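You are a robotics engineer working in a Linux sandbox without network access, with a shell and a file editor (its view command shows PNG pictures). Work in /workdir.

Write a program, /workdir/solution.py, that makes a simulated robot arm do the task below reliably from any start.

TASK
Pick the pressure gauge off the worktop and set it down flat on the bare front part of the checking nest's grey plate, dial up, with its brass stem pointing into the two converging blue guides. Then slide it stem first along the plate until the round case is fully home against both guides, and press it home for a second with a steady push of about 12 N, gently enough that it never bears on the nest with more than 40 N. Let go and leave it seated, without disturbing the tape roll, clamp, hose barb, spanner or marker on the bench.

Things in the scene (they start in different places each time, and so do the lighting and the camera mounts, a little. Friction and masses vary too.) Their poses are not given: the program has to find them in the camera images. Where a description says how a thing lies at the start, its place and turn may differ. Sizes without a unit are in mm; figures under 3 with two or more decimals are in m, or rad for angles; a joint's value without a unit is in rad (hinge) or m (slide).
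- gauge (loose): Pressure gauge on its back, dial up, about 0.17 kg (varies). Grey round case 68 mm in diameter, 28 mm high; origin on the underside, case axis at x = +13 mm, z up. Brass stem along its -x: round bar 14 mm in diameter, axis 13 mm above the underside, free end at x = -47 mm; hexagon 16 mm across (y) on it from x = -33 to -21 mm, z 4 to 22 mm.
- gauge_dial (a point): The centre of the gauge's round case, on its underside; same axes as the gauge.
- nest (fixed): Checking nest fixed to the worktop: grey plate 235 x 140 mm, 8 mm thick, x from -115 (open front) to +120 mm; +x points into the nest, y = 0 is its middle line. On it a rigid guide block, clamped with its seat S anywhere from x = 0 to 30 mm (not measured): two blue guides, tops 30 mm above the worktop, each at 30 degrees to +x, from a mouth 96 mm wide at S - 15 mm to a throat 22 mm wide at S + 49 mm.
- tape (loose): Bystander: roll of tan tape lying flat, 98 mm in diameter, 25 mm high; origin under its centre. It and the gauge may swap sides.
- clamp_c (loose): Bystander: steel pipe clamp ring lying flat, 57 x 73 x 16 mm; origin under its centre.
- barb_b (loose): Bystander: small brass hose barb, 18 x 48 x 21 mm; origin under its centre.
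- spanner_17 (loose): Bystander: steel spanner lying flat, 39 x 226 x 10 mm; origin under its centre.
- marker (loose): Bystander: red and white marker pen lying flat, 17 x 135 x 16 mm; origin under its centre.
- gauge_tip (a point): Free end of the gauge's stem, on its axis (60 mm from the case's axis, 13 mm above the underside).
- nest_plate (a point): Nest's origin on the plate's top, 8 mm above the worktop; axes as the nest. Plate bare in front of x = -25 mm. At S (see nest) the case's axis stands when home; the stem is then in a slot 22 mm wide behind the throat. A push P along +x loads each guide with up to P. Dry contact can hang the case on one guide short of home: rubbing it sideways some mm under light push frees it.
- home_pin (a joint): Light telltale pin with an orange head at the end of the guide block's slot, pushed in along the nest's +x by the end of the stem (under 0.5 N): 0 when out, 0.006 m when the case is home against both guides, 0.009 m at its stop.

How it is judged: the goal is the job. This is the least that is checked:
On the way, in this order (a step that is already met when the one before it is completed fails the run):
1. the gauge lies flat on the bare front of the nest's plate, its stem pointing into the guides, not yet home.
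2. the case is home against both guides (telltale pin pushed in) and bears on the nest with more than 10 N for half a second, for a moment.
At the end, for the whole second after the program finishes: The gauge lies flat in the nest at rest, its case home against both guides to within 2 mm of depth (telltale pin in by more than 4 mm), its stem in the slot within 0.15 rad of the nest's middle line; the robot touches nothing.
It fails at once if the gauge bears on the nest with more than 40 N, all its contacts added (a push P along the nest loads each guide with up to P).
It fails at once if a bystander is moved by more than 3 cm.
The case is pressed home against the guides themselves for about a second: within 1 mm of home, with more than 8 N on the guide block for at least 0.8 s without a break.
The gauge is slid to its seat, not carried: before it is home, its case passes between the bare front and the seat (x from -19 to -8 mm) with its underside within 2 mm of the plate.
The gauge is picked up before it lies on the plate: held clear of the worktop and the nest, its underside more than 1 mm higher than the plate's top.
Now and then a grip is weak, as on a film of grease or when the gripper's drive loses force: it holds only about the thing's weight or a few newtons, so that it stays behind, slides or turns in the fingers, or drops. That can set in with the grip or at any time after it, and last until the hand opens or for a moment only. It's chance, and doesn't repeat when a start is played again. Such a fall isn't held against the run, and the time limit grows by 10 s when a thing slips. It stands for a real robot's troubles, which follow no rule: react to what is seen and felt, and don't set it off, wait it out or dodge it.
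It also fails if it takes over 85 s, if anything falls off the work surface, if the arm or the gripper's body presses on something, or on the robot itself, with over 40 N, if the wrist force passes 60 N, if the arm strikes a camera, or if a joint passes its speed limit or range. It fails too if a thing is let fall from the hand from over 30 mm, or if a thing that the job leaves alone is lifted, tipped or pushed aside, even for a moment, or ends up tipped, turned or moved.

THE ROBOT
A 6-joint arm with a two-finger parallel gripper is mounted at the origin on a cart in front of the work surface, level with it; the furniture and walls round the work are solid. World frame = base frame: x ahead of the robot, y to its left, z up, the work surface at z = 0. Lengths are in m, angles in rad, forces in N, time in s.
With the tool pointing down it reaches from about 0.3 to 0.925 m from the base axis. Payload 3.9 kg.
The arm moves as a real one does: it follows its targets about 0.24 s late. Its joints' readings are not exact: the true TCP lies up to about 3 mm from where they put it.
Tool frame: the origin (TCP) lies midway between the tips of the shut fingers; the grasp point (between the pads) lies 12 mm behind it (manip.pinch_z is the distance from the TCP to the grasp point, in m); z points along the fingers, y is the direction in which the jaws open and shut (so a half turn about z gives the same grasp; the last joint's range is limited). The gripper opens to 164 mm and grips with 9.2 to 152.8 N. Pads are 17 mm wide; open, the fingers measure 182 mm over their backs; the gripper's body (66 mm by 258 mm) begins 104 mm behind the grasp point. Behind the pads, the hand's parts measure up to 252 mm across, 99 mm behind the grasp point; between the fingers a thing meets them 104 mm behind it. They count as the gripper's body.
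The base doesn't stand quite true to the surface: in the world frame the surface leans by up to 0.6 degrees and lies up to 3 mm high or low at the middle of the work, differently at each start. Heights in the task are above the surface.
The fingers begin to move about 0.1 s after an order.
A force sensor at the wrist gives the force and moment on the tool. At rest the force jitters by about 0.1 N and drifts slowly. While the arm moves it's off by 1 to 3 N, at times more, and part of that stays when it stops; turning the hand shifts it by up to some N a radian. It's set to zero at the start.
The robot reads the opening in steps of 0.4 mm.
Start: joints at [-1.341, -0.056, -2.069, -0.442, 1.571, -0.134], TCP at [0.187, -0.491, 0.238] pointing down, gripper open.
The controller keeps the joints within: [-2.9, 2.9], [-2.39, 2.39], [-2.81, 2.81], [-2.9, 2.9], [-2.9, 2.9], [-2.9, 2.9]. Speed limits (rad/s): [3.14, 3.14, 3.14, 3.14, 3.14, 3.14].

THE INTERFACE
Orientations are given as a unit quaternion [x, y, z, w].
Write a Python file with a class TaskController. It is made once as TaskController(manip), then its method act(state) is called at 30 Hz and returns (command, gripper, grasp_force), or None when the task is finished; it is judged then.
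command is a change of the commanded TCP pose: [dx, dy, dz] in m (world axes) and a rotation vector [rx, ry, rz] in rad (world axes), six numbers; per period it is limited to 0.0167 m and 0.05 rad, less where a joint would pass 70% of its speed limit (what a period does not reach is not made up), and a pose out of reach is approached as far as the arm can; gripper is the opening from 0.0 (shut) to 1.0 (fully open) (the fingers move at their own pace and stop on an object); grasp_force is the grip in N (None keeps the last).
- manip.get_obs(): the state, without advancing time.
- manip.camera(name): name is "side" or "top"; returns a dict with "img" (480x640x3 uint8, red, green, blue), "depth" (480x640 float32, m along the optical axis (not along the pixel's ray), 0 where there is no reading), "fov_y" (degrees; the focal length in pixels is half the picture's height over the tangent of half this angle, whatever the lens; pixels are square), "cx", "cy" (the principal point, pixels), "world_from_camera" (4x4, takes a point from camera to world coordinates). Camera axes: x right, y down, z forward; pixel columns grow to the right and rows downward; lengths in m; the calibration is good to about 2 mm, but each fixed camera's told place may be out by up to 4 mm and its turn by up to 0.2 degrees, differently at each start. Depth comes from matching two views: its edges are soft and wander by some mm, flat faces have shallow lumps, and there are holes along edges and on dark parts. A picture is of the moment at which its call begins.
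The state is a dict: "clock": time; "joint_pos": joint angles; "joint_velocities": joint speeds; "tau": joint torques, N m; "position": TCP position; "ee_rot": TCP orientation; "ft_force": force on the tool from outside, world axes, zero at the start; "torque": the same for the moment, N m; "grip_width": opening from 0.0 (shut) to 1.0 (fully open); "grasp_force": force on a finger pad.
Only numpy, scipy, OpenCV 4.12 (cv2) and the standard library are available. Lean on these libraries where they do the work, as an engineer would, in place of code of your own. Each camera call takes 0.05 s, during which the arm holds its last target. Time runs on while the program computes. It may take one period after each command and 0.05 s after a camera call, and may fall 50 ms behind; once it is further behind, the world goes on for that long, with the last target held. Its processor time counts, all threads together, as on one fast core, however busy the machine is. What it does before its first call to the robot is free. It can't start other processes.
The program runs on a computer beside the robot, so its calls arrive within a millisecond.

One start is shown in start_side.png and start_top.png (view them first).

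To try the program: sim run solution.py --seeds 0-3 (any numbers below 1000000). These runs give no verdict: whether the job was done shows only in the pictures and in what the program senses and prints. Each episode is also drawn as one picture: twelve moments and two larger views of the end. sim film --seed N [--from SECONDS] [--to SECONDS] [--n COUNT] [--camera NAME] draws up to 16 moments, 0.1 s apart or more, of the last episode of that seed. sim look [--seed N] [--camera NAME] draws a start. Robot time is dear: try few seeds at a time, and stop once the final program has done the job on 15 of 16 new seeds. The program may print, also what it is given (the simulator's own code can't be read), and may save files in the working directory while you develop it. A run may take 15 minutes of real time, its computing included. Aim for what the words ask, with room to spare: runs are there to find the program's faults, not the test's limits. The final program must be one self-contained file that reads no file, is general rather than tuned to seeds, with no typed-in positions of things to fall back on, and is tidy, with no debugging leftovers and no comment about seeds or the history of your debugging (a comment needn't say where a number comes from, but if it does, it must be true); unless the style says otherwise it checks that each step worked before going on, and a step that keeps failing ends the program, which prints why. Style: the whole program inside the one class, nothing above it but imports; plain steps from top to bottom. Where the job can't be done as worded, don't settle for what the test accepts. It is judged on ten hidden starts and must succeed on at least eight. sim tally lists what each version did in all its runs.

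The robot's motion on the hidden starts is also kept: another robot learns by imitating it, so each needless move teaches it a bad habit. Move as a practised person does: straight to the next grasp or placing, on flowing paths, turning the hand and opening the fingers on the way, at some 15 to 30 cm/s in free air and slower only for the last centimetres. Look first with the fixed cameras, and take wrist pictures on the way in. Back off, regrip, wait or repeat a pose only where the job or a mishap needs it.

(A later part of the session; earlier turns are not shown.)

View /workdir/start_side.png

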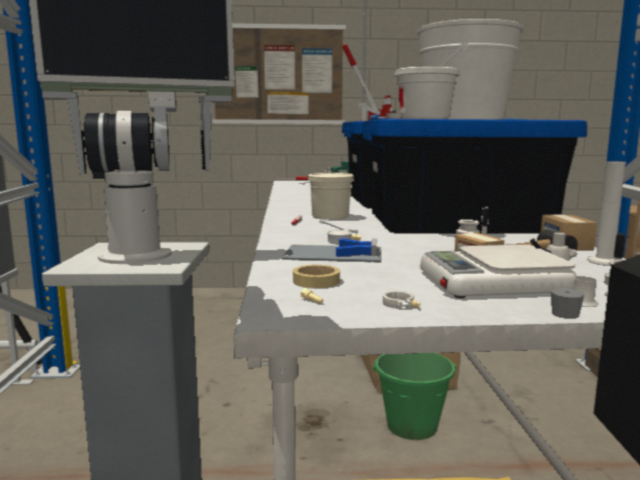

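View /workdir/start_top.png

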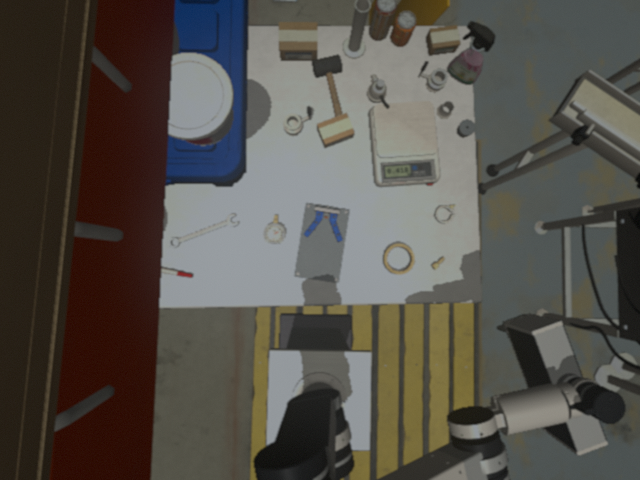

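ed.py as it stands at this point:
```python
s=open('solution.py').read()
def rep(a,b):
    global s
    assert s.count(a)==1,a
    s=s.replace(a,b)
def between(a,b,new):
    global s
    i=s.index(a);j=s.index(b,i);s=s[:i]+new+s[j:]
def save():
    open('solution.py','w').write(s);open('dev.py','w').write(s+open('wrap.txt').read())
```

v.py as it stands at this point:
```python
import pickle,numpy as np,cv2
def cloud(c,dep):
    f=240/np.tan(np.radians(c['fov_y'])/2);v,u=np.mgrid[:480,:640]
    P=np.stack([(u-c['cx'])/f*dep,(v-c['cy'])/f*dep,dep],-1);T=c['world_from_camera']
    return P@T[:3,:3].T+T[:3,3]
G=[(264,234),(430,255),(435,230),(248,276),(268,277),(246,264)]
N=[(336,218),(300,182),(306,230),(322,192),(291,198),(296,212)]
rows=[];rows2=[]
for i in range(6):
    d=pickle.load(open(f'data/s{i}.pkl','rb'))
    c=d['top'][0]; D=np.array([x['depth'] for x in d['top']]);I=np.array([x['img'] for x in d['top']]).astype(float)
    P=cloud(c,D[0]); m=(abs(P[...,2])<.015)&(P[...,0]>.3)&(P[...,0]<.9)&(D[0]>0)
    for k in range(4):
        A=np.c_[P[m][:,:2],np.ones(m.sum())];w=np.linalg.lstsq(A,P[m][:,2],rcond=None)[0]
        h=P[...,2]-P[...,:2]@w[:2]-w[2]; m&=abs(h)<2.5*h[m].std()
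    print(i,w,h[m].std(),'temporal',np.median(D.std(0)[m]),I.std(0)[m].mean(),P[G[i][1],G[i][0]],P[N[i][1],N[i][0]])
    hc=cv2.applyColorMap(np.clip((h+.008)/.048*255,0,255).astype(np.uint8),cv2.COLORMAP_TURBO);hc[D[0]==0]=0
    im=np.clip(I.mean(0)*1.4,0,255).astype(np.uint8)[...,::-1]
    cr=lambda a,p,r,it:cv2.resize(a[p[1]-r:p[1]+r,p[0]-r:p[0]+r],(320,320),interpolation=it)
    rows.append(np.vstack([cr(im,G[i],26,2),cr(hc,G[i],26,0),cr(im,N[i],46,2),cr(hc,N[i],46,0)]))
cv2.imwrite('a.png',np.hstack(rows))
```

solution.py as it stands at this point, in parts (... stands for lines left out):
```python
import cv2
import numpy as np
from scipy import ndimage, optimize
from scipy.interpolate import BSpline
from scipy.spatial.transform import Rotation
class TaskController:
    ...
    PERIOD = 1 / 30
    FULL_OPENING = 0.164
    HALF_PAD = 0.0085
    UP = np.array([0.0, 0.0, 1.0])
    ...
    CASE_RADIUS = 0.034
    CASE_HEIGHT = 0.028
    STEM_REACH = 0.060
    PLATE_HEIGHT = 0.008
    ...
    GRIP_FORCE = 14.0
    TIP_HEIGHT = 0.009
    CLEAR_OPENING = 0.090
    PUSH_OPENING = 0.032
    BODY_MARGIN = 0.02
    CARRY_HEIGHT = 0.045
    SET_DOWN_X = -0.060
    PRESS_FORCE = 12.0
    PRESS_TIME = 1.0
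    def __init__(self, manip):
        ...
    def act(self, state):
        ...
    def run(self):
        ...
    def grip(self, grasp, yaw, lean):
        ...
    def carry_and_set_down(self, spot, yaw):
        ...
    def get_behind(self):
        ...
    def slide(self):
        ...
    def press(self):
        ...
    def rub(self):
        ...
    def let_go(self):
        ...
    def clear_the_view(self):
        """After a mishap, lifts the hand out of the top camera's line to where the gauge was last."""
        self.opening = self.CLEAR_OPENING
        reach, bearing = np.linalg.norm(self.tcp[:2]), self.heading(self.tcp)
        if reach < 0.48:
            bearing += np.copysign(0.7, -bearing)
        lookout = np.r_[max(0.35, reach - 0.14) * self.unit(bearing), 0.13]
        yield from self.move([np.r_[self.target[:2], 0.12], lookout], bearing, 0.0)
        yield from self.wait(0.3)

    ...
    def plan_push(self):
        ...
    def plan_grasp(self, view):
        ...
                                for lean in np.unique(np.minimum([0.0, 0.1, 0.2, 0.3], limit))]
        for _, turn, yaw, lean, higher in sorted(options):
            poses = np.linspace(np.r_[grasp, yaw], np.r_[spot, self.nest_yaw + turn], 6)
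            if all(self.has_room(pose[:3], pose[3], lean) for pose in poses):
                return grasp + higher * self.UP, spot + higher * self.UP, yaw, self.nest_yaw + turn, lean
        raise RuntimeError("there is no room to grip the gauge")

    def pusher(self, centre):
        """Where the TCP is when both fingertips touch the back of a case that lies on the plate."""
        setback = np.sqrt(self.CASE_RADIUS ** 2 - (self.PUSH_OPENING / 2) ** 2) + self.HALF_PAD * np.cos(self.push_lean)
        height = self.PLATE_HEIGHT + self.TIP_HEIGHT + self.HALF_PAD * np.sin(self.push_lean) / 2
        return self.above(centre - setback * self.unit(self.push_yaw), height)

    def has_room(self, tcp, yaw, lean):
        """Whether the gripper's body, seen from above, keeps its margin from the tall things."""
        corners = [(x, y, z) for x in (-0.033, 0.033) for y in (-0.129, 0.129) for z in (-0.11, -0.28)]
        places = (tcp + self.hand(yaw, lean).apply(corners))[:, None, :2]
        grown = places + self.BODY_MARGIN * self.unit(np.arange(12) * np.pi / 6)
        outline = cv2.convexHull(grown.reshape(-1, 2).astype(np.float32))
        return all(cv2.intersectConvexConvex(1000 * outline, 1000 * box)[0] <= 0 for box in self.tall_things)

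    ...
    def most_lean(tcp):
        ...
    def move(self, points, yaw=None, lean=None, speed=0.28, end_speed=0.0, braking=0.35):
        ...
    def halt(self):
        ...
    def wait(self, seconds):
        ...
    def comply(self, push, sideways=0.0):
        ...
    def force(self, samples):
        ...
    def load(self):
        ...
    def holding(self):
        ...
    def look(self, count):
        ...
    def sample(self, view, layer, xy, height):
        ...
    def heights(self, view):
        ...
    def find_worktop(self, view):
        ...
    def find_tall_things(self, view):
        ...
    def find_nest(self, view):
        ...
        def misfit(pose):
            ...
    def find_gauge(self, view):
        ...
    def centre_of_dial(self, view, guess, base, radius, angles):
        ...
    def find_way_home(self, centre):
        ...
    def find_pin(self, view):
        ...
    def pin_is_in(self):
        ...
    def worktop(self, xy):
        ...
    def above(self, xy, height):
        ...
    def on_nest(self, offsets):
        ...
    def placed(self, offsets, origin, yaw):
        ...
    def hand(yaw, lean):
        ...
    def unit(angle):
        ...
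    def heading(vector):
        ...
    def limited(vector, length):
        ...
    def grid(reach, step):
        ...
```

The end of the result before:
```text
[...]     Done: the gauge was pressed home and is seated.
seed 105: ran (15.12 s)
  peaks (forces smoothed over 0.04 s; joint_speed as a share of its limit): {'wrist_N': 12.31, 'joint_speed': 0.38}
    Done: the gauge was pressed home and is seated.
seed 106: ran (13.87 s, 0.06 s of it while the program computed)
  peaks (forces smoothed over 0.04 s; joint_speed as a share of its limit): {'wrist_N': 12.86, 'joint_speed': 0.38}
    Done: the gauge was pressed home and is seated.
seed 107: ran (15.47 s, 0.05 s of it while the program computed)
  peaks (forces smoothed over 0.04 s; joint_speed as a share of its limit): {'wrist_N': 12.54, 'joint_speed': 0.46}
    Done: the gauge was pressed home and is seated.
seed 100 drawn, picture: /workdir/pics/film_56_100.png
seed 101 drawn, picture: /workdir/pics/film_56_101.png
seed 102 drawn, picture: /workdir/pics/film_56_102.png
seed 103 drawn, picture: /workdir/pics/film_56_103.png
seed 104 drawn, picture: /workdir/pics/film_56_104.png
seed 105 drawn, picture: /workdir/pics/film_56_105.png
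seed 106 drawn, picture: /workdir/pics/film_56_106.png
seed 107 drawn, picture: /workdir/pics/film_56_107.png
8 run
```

```bash
cd /workdir; sim run solution.py --seeds 108-115 | grep -v -e printed -e drawn; python3 - <<'E'
import cv2,glob,numpy as np
T=[]
for s in range(100,116):
    im=cv2.imread(glob.glob(f'pics/film_*_{s}.png')[-1])[785:985,130:480]
    im=cv2.resize(im,None,fx=1.43,fy=1.43,interpolation=2);cv2.putText(im,str(s),(4,20),0,.7,(0,255,255),2);T.append(im)
cv2.imwrite('a.png',np.vstack([np.hstack(T[i:i+4]) for i in range(0,16,4)]))
E
sim tally
```

View /workdir/a.png

```text
seed 108: ran (15.41 s, 0.06 s of it while the program computed)
  peaks (forces smoothed over 0.04 s; joint_speed as a share of its limit): {'wrist_N': 12.72, 'joint_speed': 0.28}
    Done: the gauge was pressed home and is seated.
seed 109: ran (13.85 s)
  peaks (forces smoothed over 0.04 s; joint_speed as a share of its limit): {'wrist_N': 12.81, 'joint_speed': 0.43}
    Done: the gauge was pressed home and is seated.
seed 110: ran (16.07 s, 0.05 s of it while the program computed)
  peaks (forces smoothed over 0.04 s; joint_speed as a share of its limit): {'wrist_N': 12.63, 'joint_speed': 0.36}
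    Done: the gauge was pressed home and is seated.
seed 111: ran (13.35 s)
  peaks (forces smoothed over 0.04 s; joint_speed as a share of its limit): {'wrist_N': 12.51, 'joint_speed': 0.19}
    Done: the gauge was pressed home and is seated.
seed 112: ran (14.68 s)
  peaks (forces smoothed over 0.04 s; joint_speed as a share of its limit): {'wrist_N': 13.04, 'joint_speed': 0.38}
    Done: the gauge was pressed home and is seated.
seed 113: ran (13.8 s, 0.05 s of it while the program computed)
  peaks (forces smoothed over 0.04 s; joint_speed as a share of its limit): {'wrist_N': 12.68, 'joint_speed': 0.39}
    Done: the gauge was pressed home and is seated.
seed 114: ran (9.15 s, 0.05 s of it while the program computed)
  peaks (forces smoothed over 0.04 s; joint_speed as a share of its limit): {'wrist_N': 4.16, 'joint_speed': 0.37}
    Mishap: the gauge slipped out of the fingers.
    Stopped: no gauge is seen lying flat on the bench.
seed 115: ran (14.97 s, 0.05 s of it while the program computed)
  peaks (forces smoothed over 0.04 s; joint_speed as a share of its limit): {'wrist_N': 12.56, 'joint_speed': 0.52}
    Done: the gauge was pressed home and is seated.
8 run
version 1, cap.py: 6 runs, on seeds 0-5; peak wrist force 0 N, highest fall 0 mm, largest shift of a thing to be left alone 0 mm
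version 2, dev.py: 2 runs, on seeds 0-1; peak wrist force 18 N, highest fall 0 mm, largest shift of a thing to be left alone 0 mm
version 3, cap.py: 20 runs, on seeds 6-25; peak wrist force 0 N, highest fall 0 mm, largest shift of a thing to be left alone 0 mm
version 4, dev.py: 3 runs, on seeds 1,4,16; peak wrist force 60 N, highest fall 0 mm, largest shift of a thing to be left alone 0 mm
version 5, dev.py: 4 runs, on seeds 1,4,16,25; peak wrist force 14 N, highest fall 0 mm, largest shift of a thing to be left alone 0 mm
version 6, dev.py: 8 runs, on seeds 18-25; peak wrist force 13 N, highest fall 0 mm, largest shift of a thing to be left alone 0 mm
version 7, inj.py: 4 runs, on seeds 10-13; peak wrist force 13 N, highest fall 10 mm, largest shift of a thing to be left alone 0 mm
version 8, inj2.py: 1 runs, on seeds 14; peak wrist force 13 N, highest fall 0 mm, largest shift of a thing to be left alone 0 mm
version 9, solution.py as it stands: 16 runs, on seeds 100-115; peak wrist force 13 N, highest fall 0 mm, largest shift of a thing to be left alone 0 mm
```

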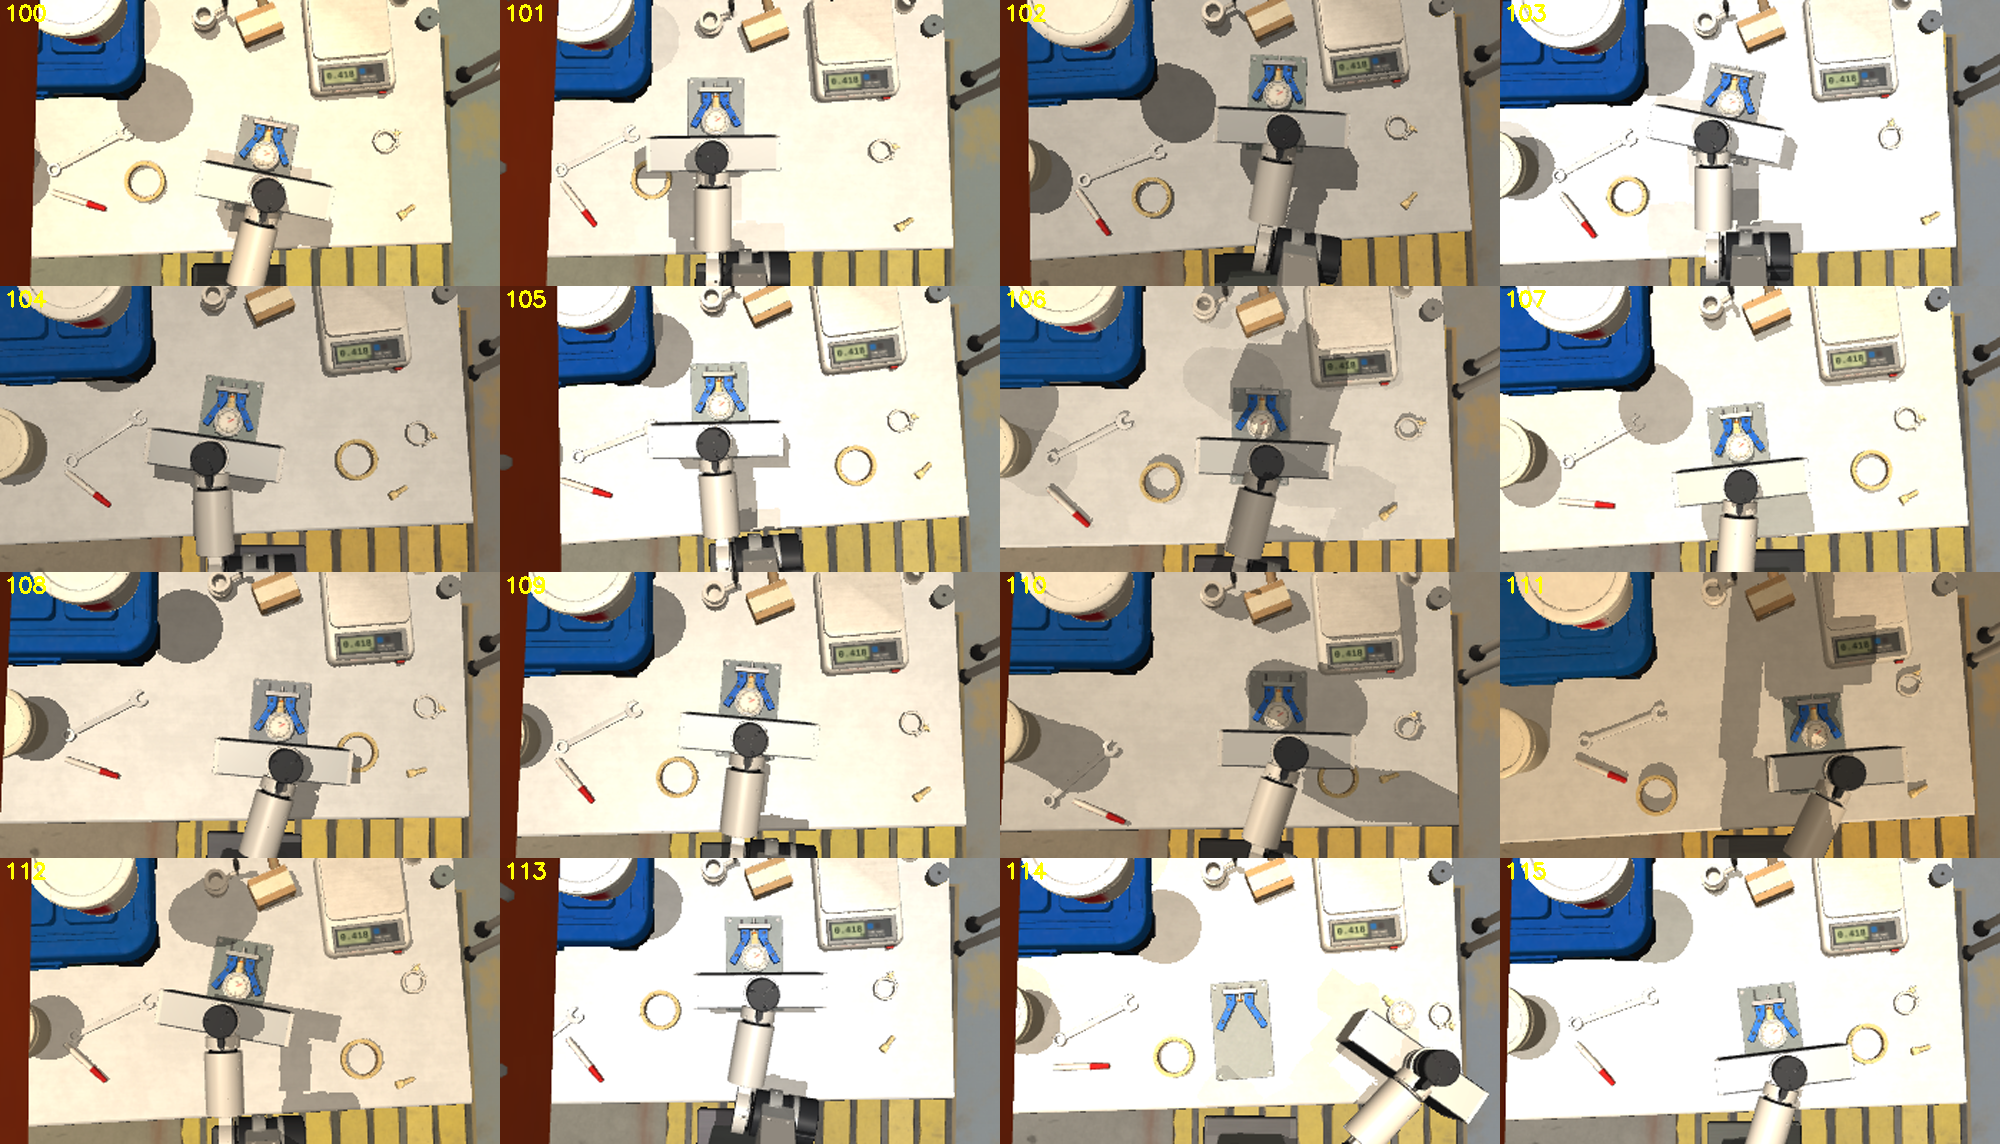

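```bash
cd /workdir; cat > inj.txt <<'E'
B2=TaskController
class TaskController(B2):
    n=0
    def holding(s):
        s.n+=1
        if s.n==5: s.opening=.09
        return B2.holding(s)
E
cat dev.py inj.txt > inj.py; sim run inj.py --seeds 114 | grep -v -e drawn -e printed
python3 - <<'E'
from solution import *
import pickle,glob,os
d=pickle.load(open(max(glob.glob('data/r*'),key=os.path.getmtime),'rb'))
class M:
    def camera(s,n): return s.c
m=M();p=TaskController(m);p.plane=d['plane'];m.c=d['snaps'][0];c=p.find_gauge(p.look(1))[0];T=[]
for m.c in d['snaps'][:2]:
    v=p.look(1);g=c+p.grid(.1,.0005)[::-1,::-1]
    im=np.dstack([p.sample(v,m.c['img'][...,j].astype(float),g,.028) for j in(2,1,0)])
    T+=[im,np.dstack([p.sample(v,p.heights(v),g,.028)*5000]*3)]
cv2.imwrite('a.png',np.clip(np.hstack(T),0,255).astype(np.uint8))
from ed import *
between("        reach, bearing = np","        yield from self.wait(0.3)",'''        yield from self.move([np.r_[self.target[:2], 0.11], self.plan_lookout()], lean=0.0)
''')
rep("    def pusher(self",'''    def plan_lookout(self):
        """The nearest raised place from which the hand and forearm hide nothing round the gauge's last place."""
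        last = self.tcp[:2]
        places = [np.r_[reach * self.unit(bearing), 0.12]
                  for reach in np.arange(0.35, 0.6, 0.03) for bearing in np.arange(-1.2, 1.21, 0.1)
                  if abs(bearing - self.yaw) < 2.65]
        for place in sorted(places, key=lambda place: np.linalg.norm(place - self.target)):
            joints = place - np.outer([-0.03, 0.25], np.r_[self.unit(self.heading(place)), 0.0]) + 0.35 * self.UP
            rays = np.vstack([self.body(place, self.yaw, 0.0), joints]) - self.camera_place
            hidden = self.camera_place[:2] - rays[:, :2] * self.camera_place[2] / rays[:, 2:]
            gap = -cv2.pointPolygonTest(cv2.convexHull(hidden.astype(np.float32)), tuple(last), True)
            way = np.linspace(np.r_[self.target, self.lean], np.r_[place, 0.0], 4)[1:]
            if gap > 0.11 and all(self.has_room(pose[:3], self.yaw, pose[3]) for pose in way):
                return place
        raise RuntimeError("the hand cannot get out of the top camera's view")

    def pusher(self''')
between("    def has_room","        grown =",'''    def body(self, tcp, yaw, lean):
        """The corners of the gripper's body."""
        corners = [(x, y, z) for x in (-0.033, 0.033) for y in (-0.129, 0.129) for z in (-0.11, -0.28)]
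        return tcp + self.hand(yaw, lean).apply(corners)

    def has_room(self, tcp, yaw, lean):
        """Whether the gripper's body, seen from above, keeps its margin from the tall things."""
        places = self.body(tcp, yaw, lean)[:, None, :2]
''')
save()
E
cat > t5.py <<'E'
from solution import *
import pickle,time
np.set_printoptions(precision=2,suppress=True,linewidth=200)
class M:
    def __init__(s,d): s.d=d;s.i=0
    def camera(s,n): s.i+=1; return s.d[n][s.i%len(s.d[n])]
for i in range(26):
    p=TaskController(M(pickle.load(open(f'data/s{i}.pkl','rb'))));v=p.look(3);p.find_worktop(v);p.find_nest(v);p.find_tall_things(v);p.plan_push();g,s,y0,y1,p.lean=p.plan_grasp(v);o=[];t=time.process_time()
    for f in(0,.5,1):
        p.tcp=p.target=g+(s-g)*f;p.yaw=y0+(y1-y0)*f;o+=[p.tcp[:2],'>',p.plan_lookout()[:2],'|']
    print(i,*o,'%.2f'%(time.process_time()-t))
E
python3 t5.py
```

View /workdir/a.png

```text
seed 114: ran (9.07 s)
  peaks (forces smoothed over 0.04 s; joint_speed as a share of its limit): {'wrist_N': 4.29, 'joint_speed': 0.37}
    Mishap: the gauge slipped out of the fingers.
    Stopped: there is no room to grip the gauge.
    log 0483_0530 grip@0.0 carry_@4.4 clear_@4.7
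1 run
0 [0.5  0.22] > [0.36 0.25] | [0.5  0.12] > [0.35 0.15] | [0.49 0.01] > [0.35 0.  ] | 0.01
1 [ 0.4  -0.31] > [ 0.29 -0.29] | [ 0.49 -0.12] > [ 0.35 -0.15] | [0.58 0.08] > [0.44 0.  ] | 0.01
2 [ 0.49 -0.32] > [ 0.37 -0.46] | [ 0.46 -0.12] > [0.35 0.  ] | [0.44 0.08] > [0.31 0.17] | 0.02
3 [0.35 0.26] > [0.19 0.29] | [0.45 0.14] > [0.31 0.17] | [0.55 0.02] > [0.38 0.  ] | 0.02
4 [0.38 0.19] > [0.38 0.  ] | [0.47 0.16] > [0.33 0.1 ] | [0.57 0.12] > [0.4  0.08] | 0.02
5 [0.4  0.27] > [0.29 0.29] | [0.45 0.19] > [0.31 0.21] | [0.5  0.11] > [0.36 0.11] | 0.01
6 [0.47 0.31] > [0.34 0.23] | [0.45 0.13] > [0.31 0.17] | [ 0.44 -0.06] > [ 0.32 -0.14] | 0.02
7 [ 0.42 -0.16] > [ 0.36 -0.25] | [ 0.47 -0.05] > [ 0.34 -0.07] | [0.53 0.05] > [0.38 0.04] | 0.01
8 [0.39 0.27] > [0.29 0.29] | [0.46 0.13] > [0.33 0.18] | [ 0.53 -0.02] > [0.38 0.  ] | 0.01
9 [ 0.45 -0.13] > [0.35 0.  ] | [ 0.45 -0.02] > [0.33 0.1 ] | [0.45 0.09] > [0.31 0.17] | 0.02
10 [0.42 0.21] > [0.29 0.2 ] | [0.44 0.07] > [0.31 0.17] | [ 0.45 -0.08] > [ 0.31 -0.17] | 0.02
11 [0.43 0.29] > [0.29 0.2 ] | [0.48 0.14] > [0.33 0.1 ] | [ 0.52 -0.01] > [0.38 0.04] | 0.02
12 [ 0.38 -0.2 ] > [ 0.31 -0.26] | [ 0.48 -0.1 ] > [ 0.35 -0.15] | [ 0.57 -0.01] > [0.41 0.  ] | 0.01
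13 [0.57 0.15] > [0.44 0.04] | [0.53 0.05] > [ 0.41 -0.04] | [ 0.49 -0.05] > [ 0.36 -0.11] | 0.01
14 [ 0.55 -0.17] > [ 0.41 -0.23] | [ 0.52 -0.06] > [ 0.39 -0.12] | [0.49 0.05] > [0.35 0.03] | 0.01
15 [0.42 0.2 ] > [0.29 0.2 ] | [0.44 0.11] > [0.31 0.17] | [0.46 0.02] > [0.33 0.1 ] | 0.02
16 [ 0.43 -0.21] > [ 0.45 -0.38] | [ 0.42 -0.08] > [0.33 0.1 ] | [0.41 0.05] > [0.29 0.2 ] | 0.02
17 [ 0.4  -0.31] > [ 0.29 -0.29] | [ 0.46 -0.15] > [ 0.33 -0.18] | [0.52 0.01] > [0.38 0.  ] | 0.01
18 [ 0.42 -0.33] > [ 0.31 -0.39] | [ 0.48 -0.11] > [ 0.33 -0.1 ] | [0.53 0.11] > [0.38 0.16] | 0.01
19 [ 0.45 -0.1 ] > [ 0.31 -0.17] | [ 0.5  -0.01] > [0.35 0.  ] | [0.55 0.08] > [0.39 0.12] | 0.02
20 [ 0.45 -0.2 ] > [ 0.34 -0.23] | [ 0.45 -0.1 ] > [ 0.32 -0.14] | [0.44 0.01] > [0.31 0.17] | 0.02
21 [0.49 0.22] > [0.35 0.15] | [0.51 0.13] > [0.37 0.08] | [0.53 0.04] > [0.38 0.04] | 0.01
22 [ 0.44 -0.16] > [0.35 0.  ] | [ 0.5  -0.05] > [0.38 0.04] | [0.56 0.05] > [0.41 0.04] | 0.02
23 [ 0.46 -0.19] > [ 0.36 -0.25] | [ 0.49 -0.11] > [ 0.35 -0.15] | [ 0.53 -0.04] > [ 0.38 -0.04] | 0.01
24 [0.52 0.29] > [0.36 0.3 ] | [0.48 0.11] > [0.34 0.07] | [ 0.43 -0.07] > [ 0.29 -0.2 ] | 0.02
25 [0.47 0.16] > [0.39 0.27] | [0.45 0.06] > [0.35 0.15] | [ 0.43 -0.04] > [ 0.31 -0.21] | 0.02
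```

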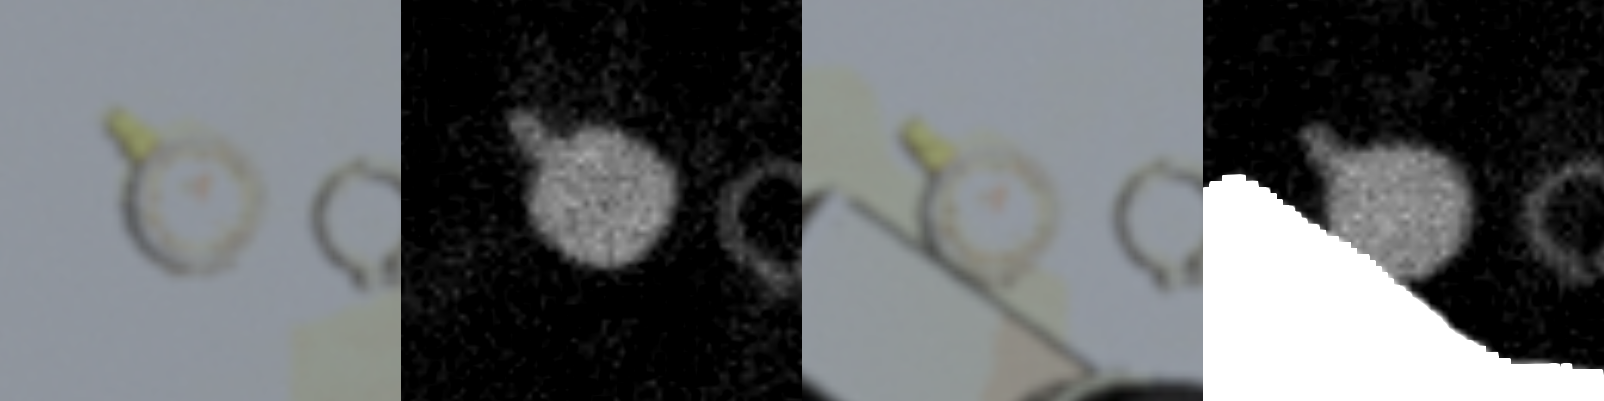

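```bash
cd /workdir; cat dev.py inj.txt > inj.py; for s in 114 2-4; do sim run inj.py --seeds $s | grep -v -e drawn -e printed; done
```

```text
seed 114: ran (19.47 s)
  peaks (forces smoothed over 0.04 s; joint_speed as a share of its limit): {'wrist_N': 12.42, 'joint_speed': 0.35}
    Mishap: the gauge slipped out of the fingers.
    Done: the gauge was pressed home and is seated.
    log 0483_0530 grip@0.0 carry_@4.4 clear_@4.7 grip@5.9 carry_@8.0 get_be@10.8 c-t [-4.8  0.1] off [-3.9 -2.5] slide@11.6 c-t [3.  2.8] off [-7.  -1.3] press@13.7 PIN 7.5 let_go@17.2 PIN 6.8
      load max [12.3  0.4  1. ] min [-0.2 -1.7 -0.8] hold [12.  -0.3 -0.2] err [10.2  1.2  2.6] q3 -2.73 lean 0.05
1 run
seed 2: ran (18.56 s, 0.06 s of it while the program computed)
  peaks (forces smoothed over 0.04 s; joint_speed as a share of its limit): {'wrist_N': 12.39, 'joint_speed': 0.2}
    Mishap: the gauge slipped out of the fingers.
    Done: the gauge was pressed home and is seated.
    log 0511_0571 grip@0.0 carry_@3.0 clear_@3.3 grip@4.7 carry_@7.1 get_be@10.1 c-t [1.7 0.3] off [2.9 2.4] slide@10.9 c-t [ 2.1 -0.2] off [1.  1.6] press@12.8 PIN 7.0 let_go@16.3 PIN 6.3
      load max [12.2  0.1  1.3] min [ 0.1 -4.4 -0.5] hold [12.  -0.  -0.3] err [ 1.1 -0.9  1.8] q3 -2.71 lean 0.06
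seed 3: ran (18.93 s)
  peaks (forces smoothed over 0.04 s; joint_speed as a share of its limit): {'wrist_N': 12.86, 'joint_speed': 0.41}
    Mishap: the gauge slipped out of the fingers.
    Done: the gauge was pressed home and is seated.
    log 0615_0526 grip@0.0 carry_@4.5 clear_@4.8 grip@6.1 carry_@8.3 get_be@11.1 c-t [ 0.9 -1.8] off [ 2.6 -3.6] slide@11.9 c-t [-0.  -1.2] off [-2.  -3.7] press@13.7 PIN 7.5 let_go@16.6 PIN 6.5
      load max [12.4  1.8  1.2] min [-0.2 -0.4 -0.5] hold [12.   1.4 -0.3] err [3.5 3.  1.2] q3 -2.67 lean 0.14
seed 4: ran (19.47 s, 0.07 s of it while the program computed)
  peaks (forces smoothed over 0.04 s; joint_speed as a share of its limit): {'wrist_N': 12.78, 'joint_speed': 0.6}
    Mishap: the gauge slipped out of the fingers.
    Done: the gauge was pressed home and is seated.
    log 0645_0609 grip@0.0 carry_@4.5 clear_@4.8 grip@6.2 carry_@8.5 get_be@10.7 c-t [ 2.3 -0.1] off [-2.8  1.6] slide@12.0 c-t [1.9 0.8] off [-5.6  1.6] press@14.1 PIN 8.8 let_go@17.2 PIN 7.5
      load max [12.7  0.8  1.6] min [-0.5 -0.9  0.2] hold [12.3  0.6  0.6] err [ 8.5 -1.4  1.4] q3 -2.67 lean 0.56
3 run
```

```bash
cd /workdir; awk 'length>120' solution.py; grep -n print solution.py; sim run solution.py --seeds 200-215 | grep -v -e printed -e drawn | sed 's/peaks (.*limit)://'; python3 - <<'E'
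import cv2,glob,numpy as np
T=[]
for s in range(200,216):
    f=glob.glob(f'pics/film_*_{s}.png')
    if not f: T.append(np.zeros_like(T[0]));continue
    im=cv2.imread(f[-1])[785:985,130:480]
    im=cv2.resize(im,None,fx=1.43,fy=1.43,interpolation=2);cv2.putText(im,str(s),(4,20),0,.7,(0,255,255),2);T.append(im)
cv2.imwrite('a.png',np.vstack([np.hstack(T[i:i+4]) for i in range(0,16,4)]))
E
sim tally | tail -3
```

View /workdir/a.png

```text
58:            print(f"Stopped: {reason}.")
87:            print(f"Mishap: {trouble}.")
97:            print(f"Mishap: {trouble}.")
104:        print("Done: the gauge was pressed home and is seated.")
seed 200: ran (14.58 s, 0.07 s of it while the program computed)
   {'wrist_N': 12.95, 'joint_speed': 0.61}
    Done: the gauge was pressed home and is seated.
seed 201: ran (14.17 s, 0.05 s of it while the program computed)
   {'wrist_N': 12.75, 'joint_speed': 0.48}
    Done: the gauge was pressed home and is seated.
seed 202: ran (13.0 s, 0.05 s of it while the program computed)
   {'wrist_N': 12.69, 'joint_speed': 0.25}
    Done: the gauge was pressed home and is seated.
seed 203: ran (13.97 s, 0.05 s of it while the program computed)
   {'wrist_N': 12.5, 'joint_speed': 0.48}
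    Done: the gauge was pressed home and is seated.
seed 204: ran (14.58 s)
   {'wrist_N': 12.71, 'joint_speed': 0.52}
    Done: the gauge was pressed home and is seated.
seed 205: ran (13.93 s, 0.05 s of it while the program computed)
   {'wrist_N': 12.73, 'joint_speed': 0.41}
    Done: the gauge was pressed home and is seated.
seed 206: ran (16.88 s, 0.07 s of it while the program computed)
   {'wrist_N': 16.71, 'joint_speed': 0.64}
    Done: the gauge was pressed home and is seated.
seed 207: ran (15.33 s, 0.05 s of it while the program computed)
   {'wrist_N': 12.75, 'joint_speed': 0.64}
    Done: the gauge was pressed home and is seated.
seed 208: ran (17.77 s)
   {'wrist_N': 19.85, 'joint_speed': 0.24}
    Mishap: the gauge slipped out of the fingers.
    Done: the gauge was pressed home and is seated.
seed 209: ran (13.32 s)
   {'wrist_N': 12.95, 'joint_speed': 0.42}
    Done: the gauge was pressed home and is seated.
seed 210: ran (13.58 s)
   {'wrist_N': 12.77, 'joint_speed': 0.35}
    Done: the gauge was pressed home and is seated.
seed 211: ran (15.87 s, 0.05 s of it while the program computed)
   {'wrist_N': 12.54, 'joint_speed': 0.25}
    Done: the gauge was pressed home and is seated.
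seed 212: ran (15.33 s, 0.05 s of it while the program computed)
   {'wrist_N': 12.54, 'joint_speed': 0.38}
    Done: the gauge was pressed home and is seated.
seed 213: ran (13.78 s)
   {'wrist_N': 12.81, 'joint_speed': 0.42}
    Done: the gauge was pressed home and is seated.
seed 214: ran (18.7 s)
   {'wrist_N': 12.37, 'joint_speed': 0.63}
    Mishap: the gauge slipped out of the fingers.
    Done: the gauge was pressed home and is seated.
seed 215: ran (15.5 s, 0.05 s of it while the program computed)
   {'wrist_N': 12.82, 'joint_speed': 0.28}
    Done: the gauge was pressed home and is seated.
16 run
version 10, inj.py: 1 runs, on seeds 114; peak wrist force 4 N, highest fall 0 mm, largest shift of a thing to be left alone 0 mm
version 11, inj.py: 4 runs, on seeds 2-4,114; peak wrist force 13 N, highest fall 0 mm, largest shift of a thing to be left alone 0 mm
version 12, solution.py as it stands: 16 runs, on seeds 200-215; peak wrist force 20 N, highest fall 0 mm, largest shift of a thing to be left alone 0 mm
```

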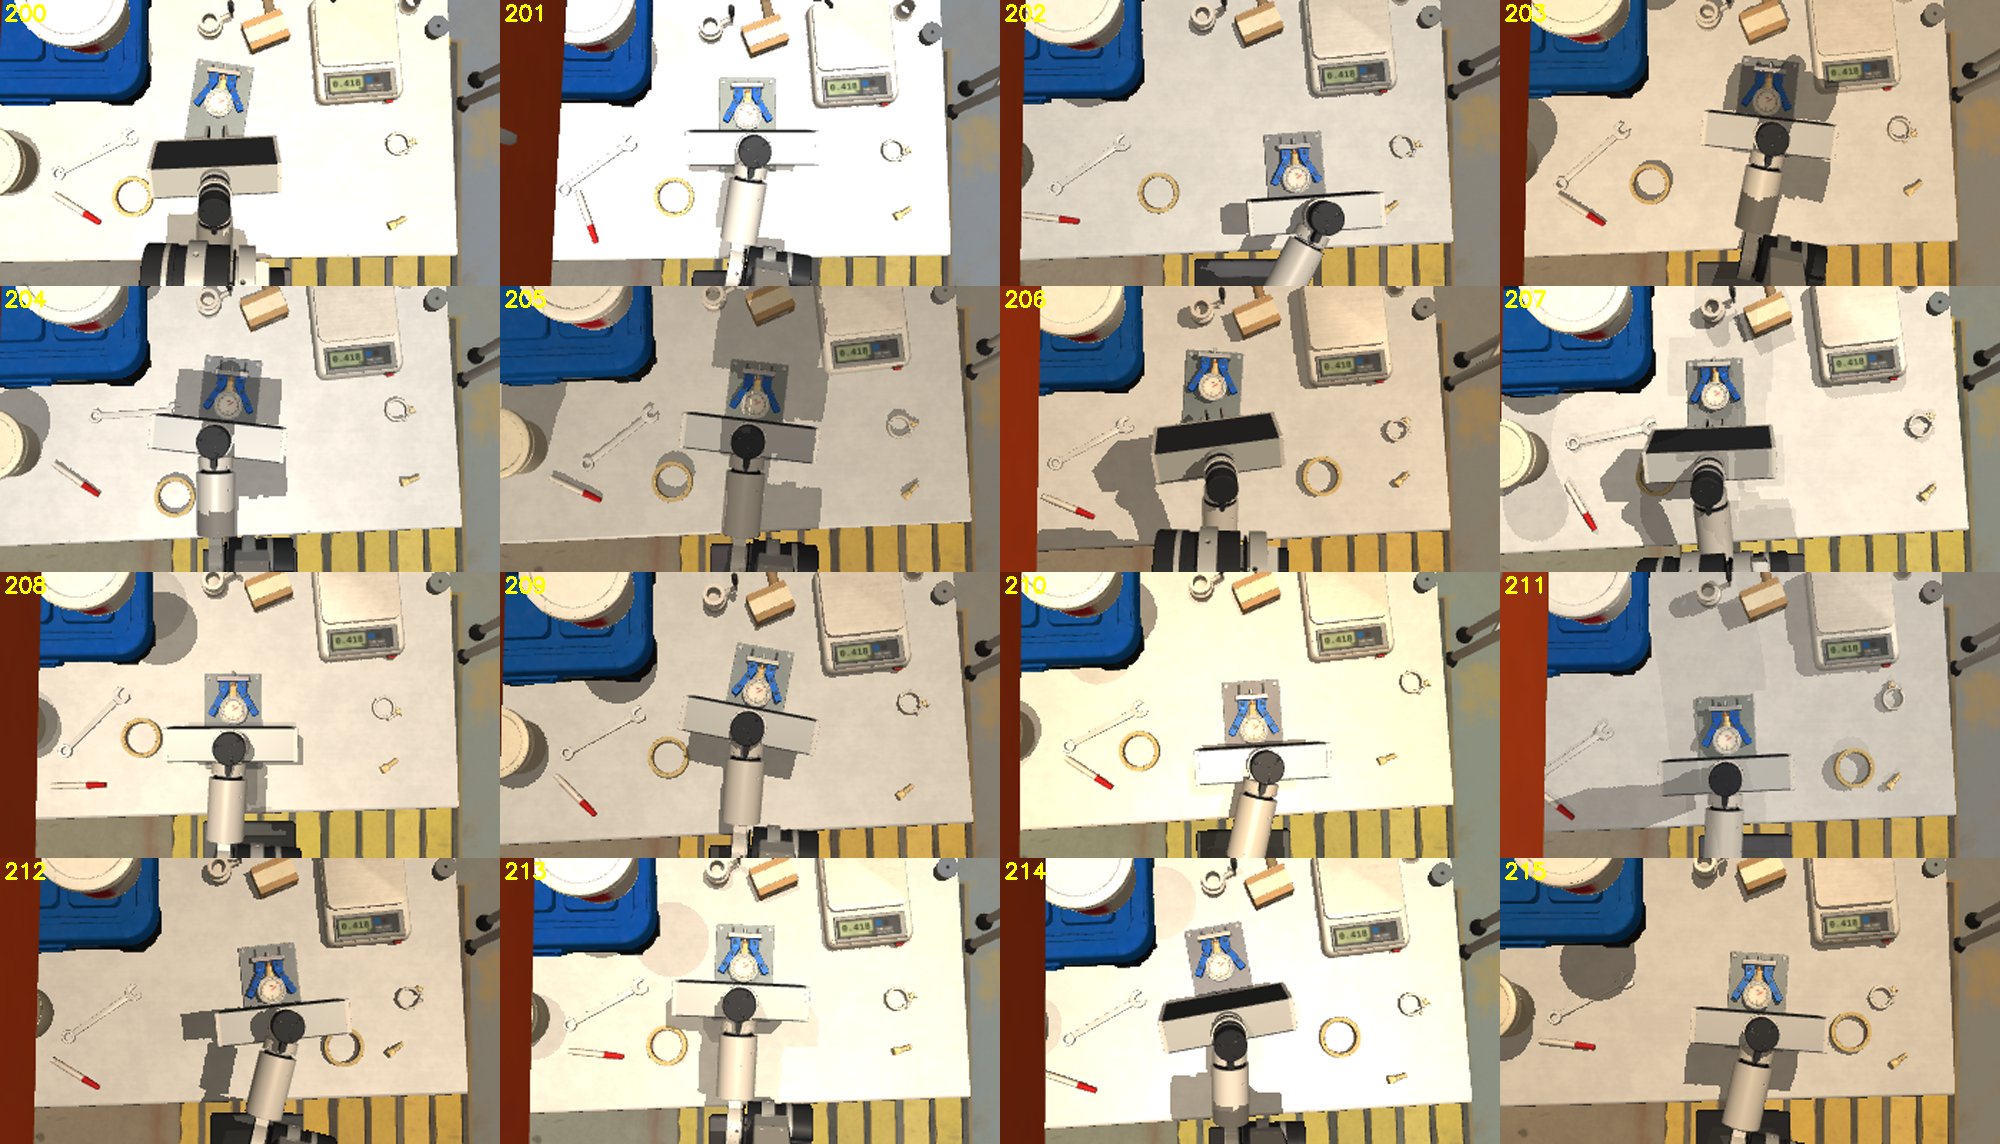

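```bash
cd /workdir; rm -rf data __pycache__ a.png b.png o.txt cap.py dev.py ed.py inj.py inj2.py inj.txt per.py show.py sn.py t.py t2.py t3.py t4.py t5.py v.py v2.py wrap.txt; ls; sim tally | tail -1
```

```text
pics
solution.py
start_side.png
start_top.png
version 12, solution.py as it stands: 16 runs, on seeds 200-215; peak wrist force 20 N, highest fall 0 mm, largest shift of a thing to be left alone 0 mm
```

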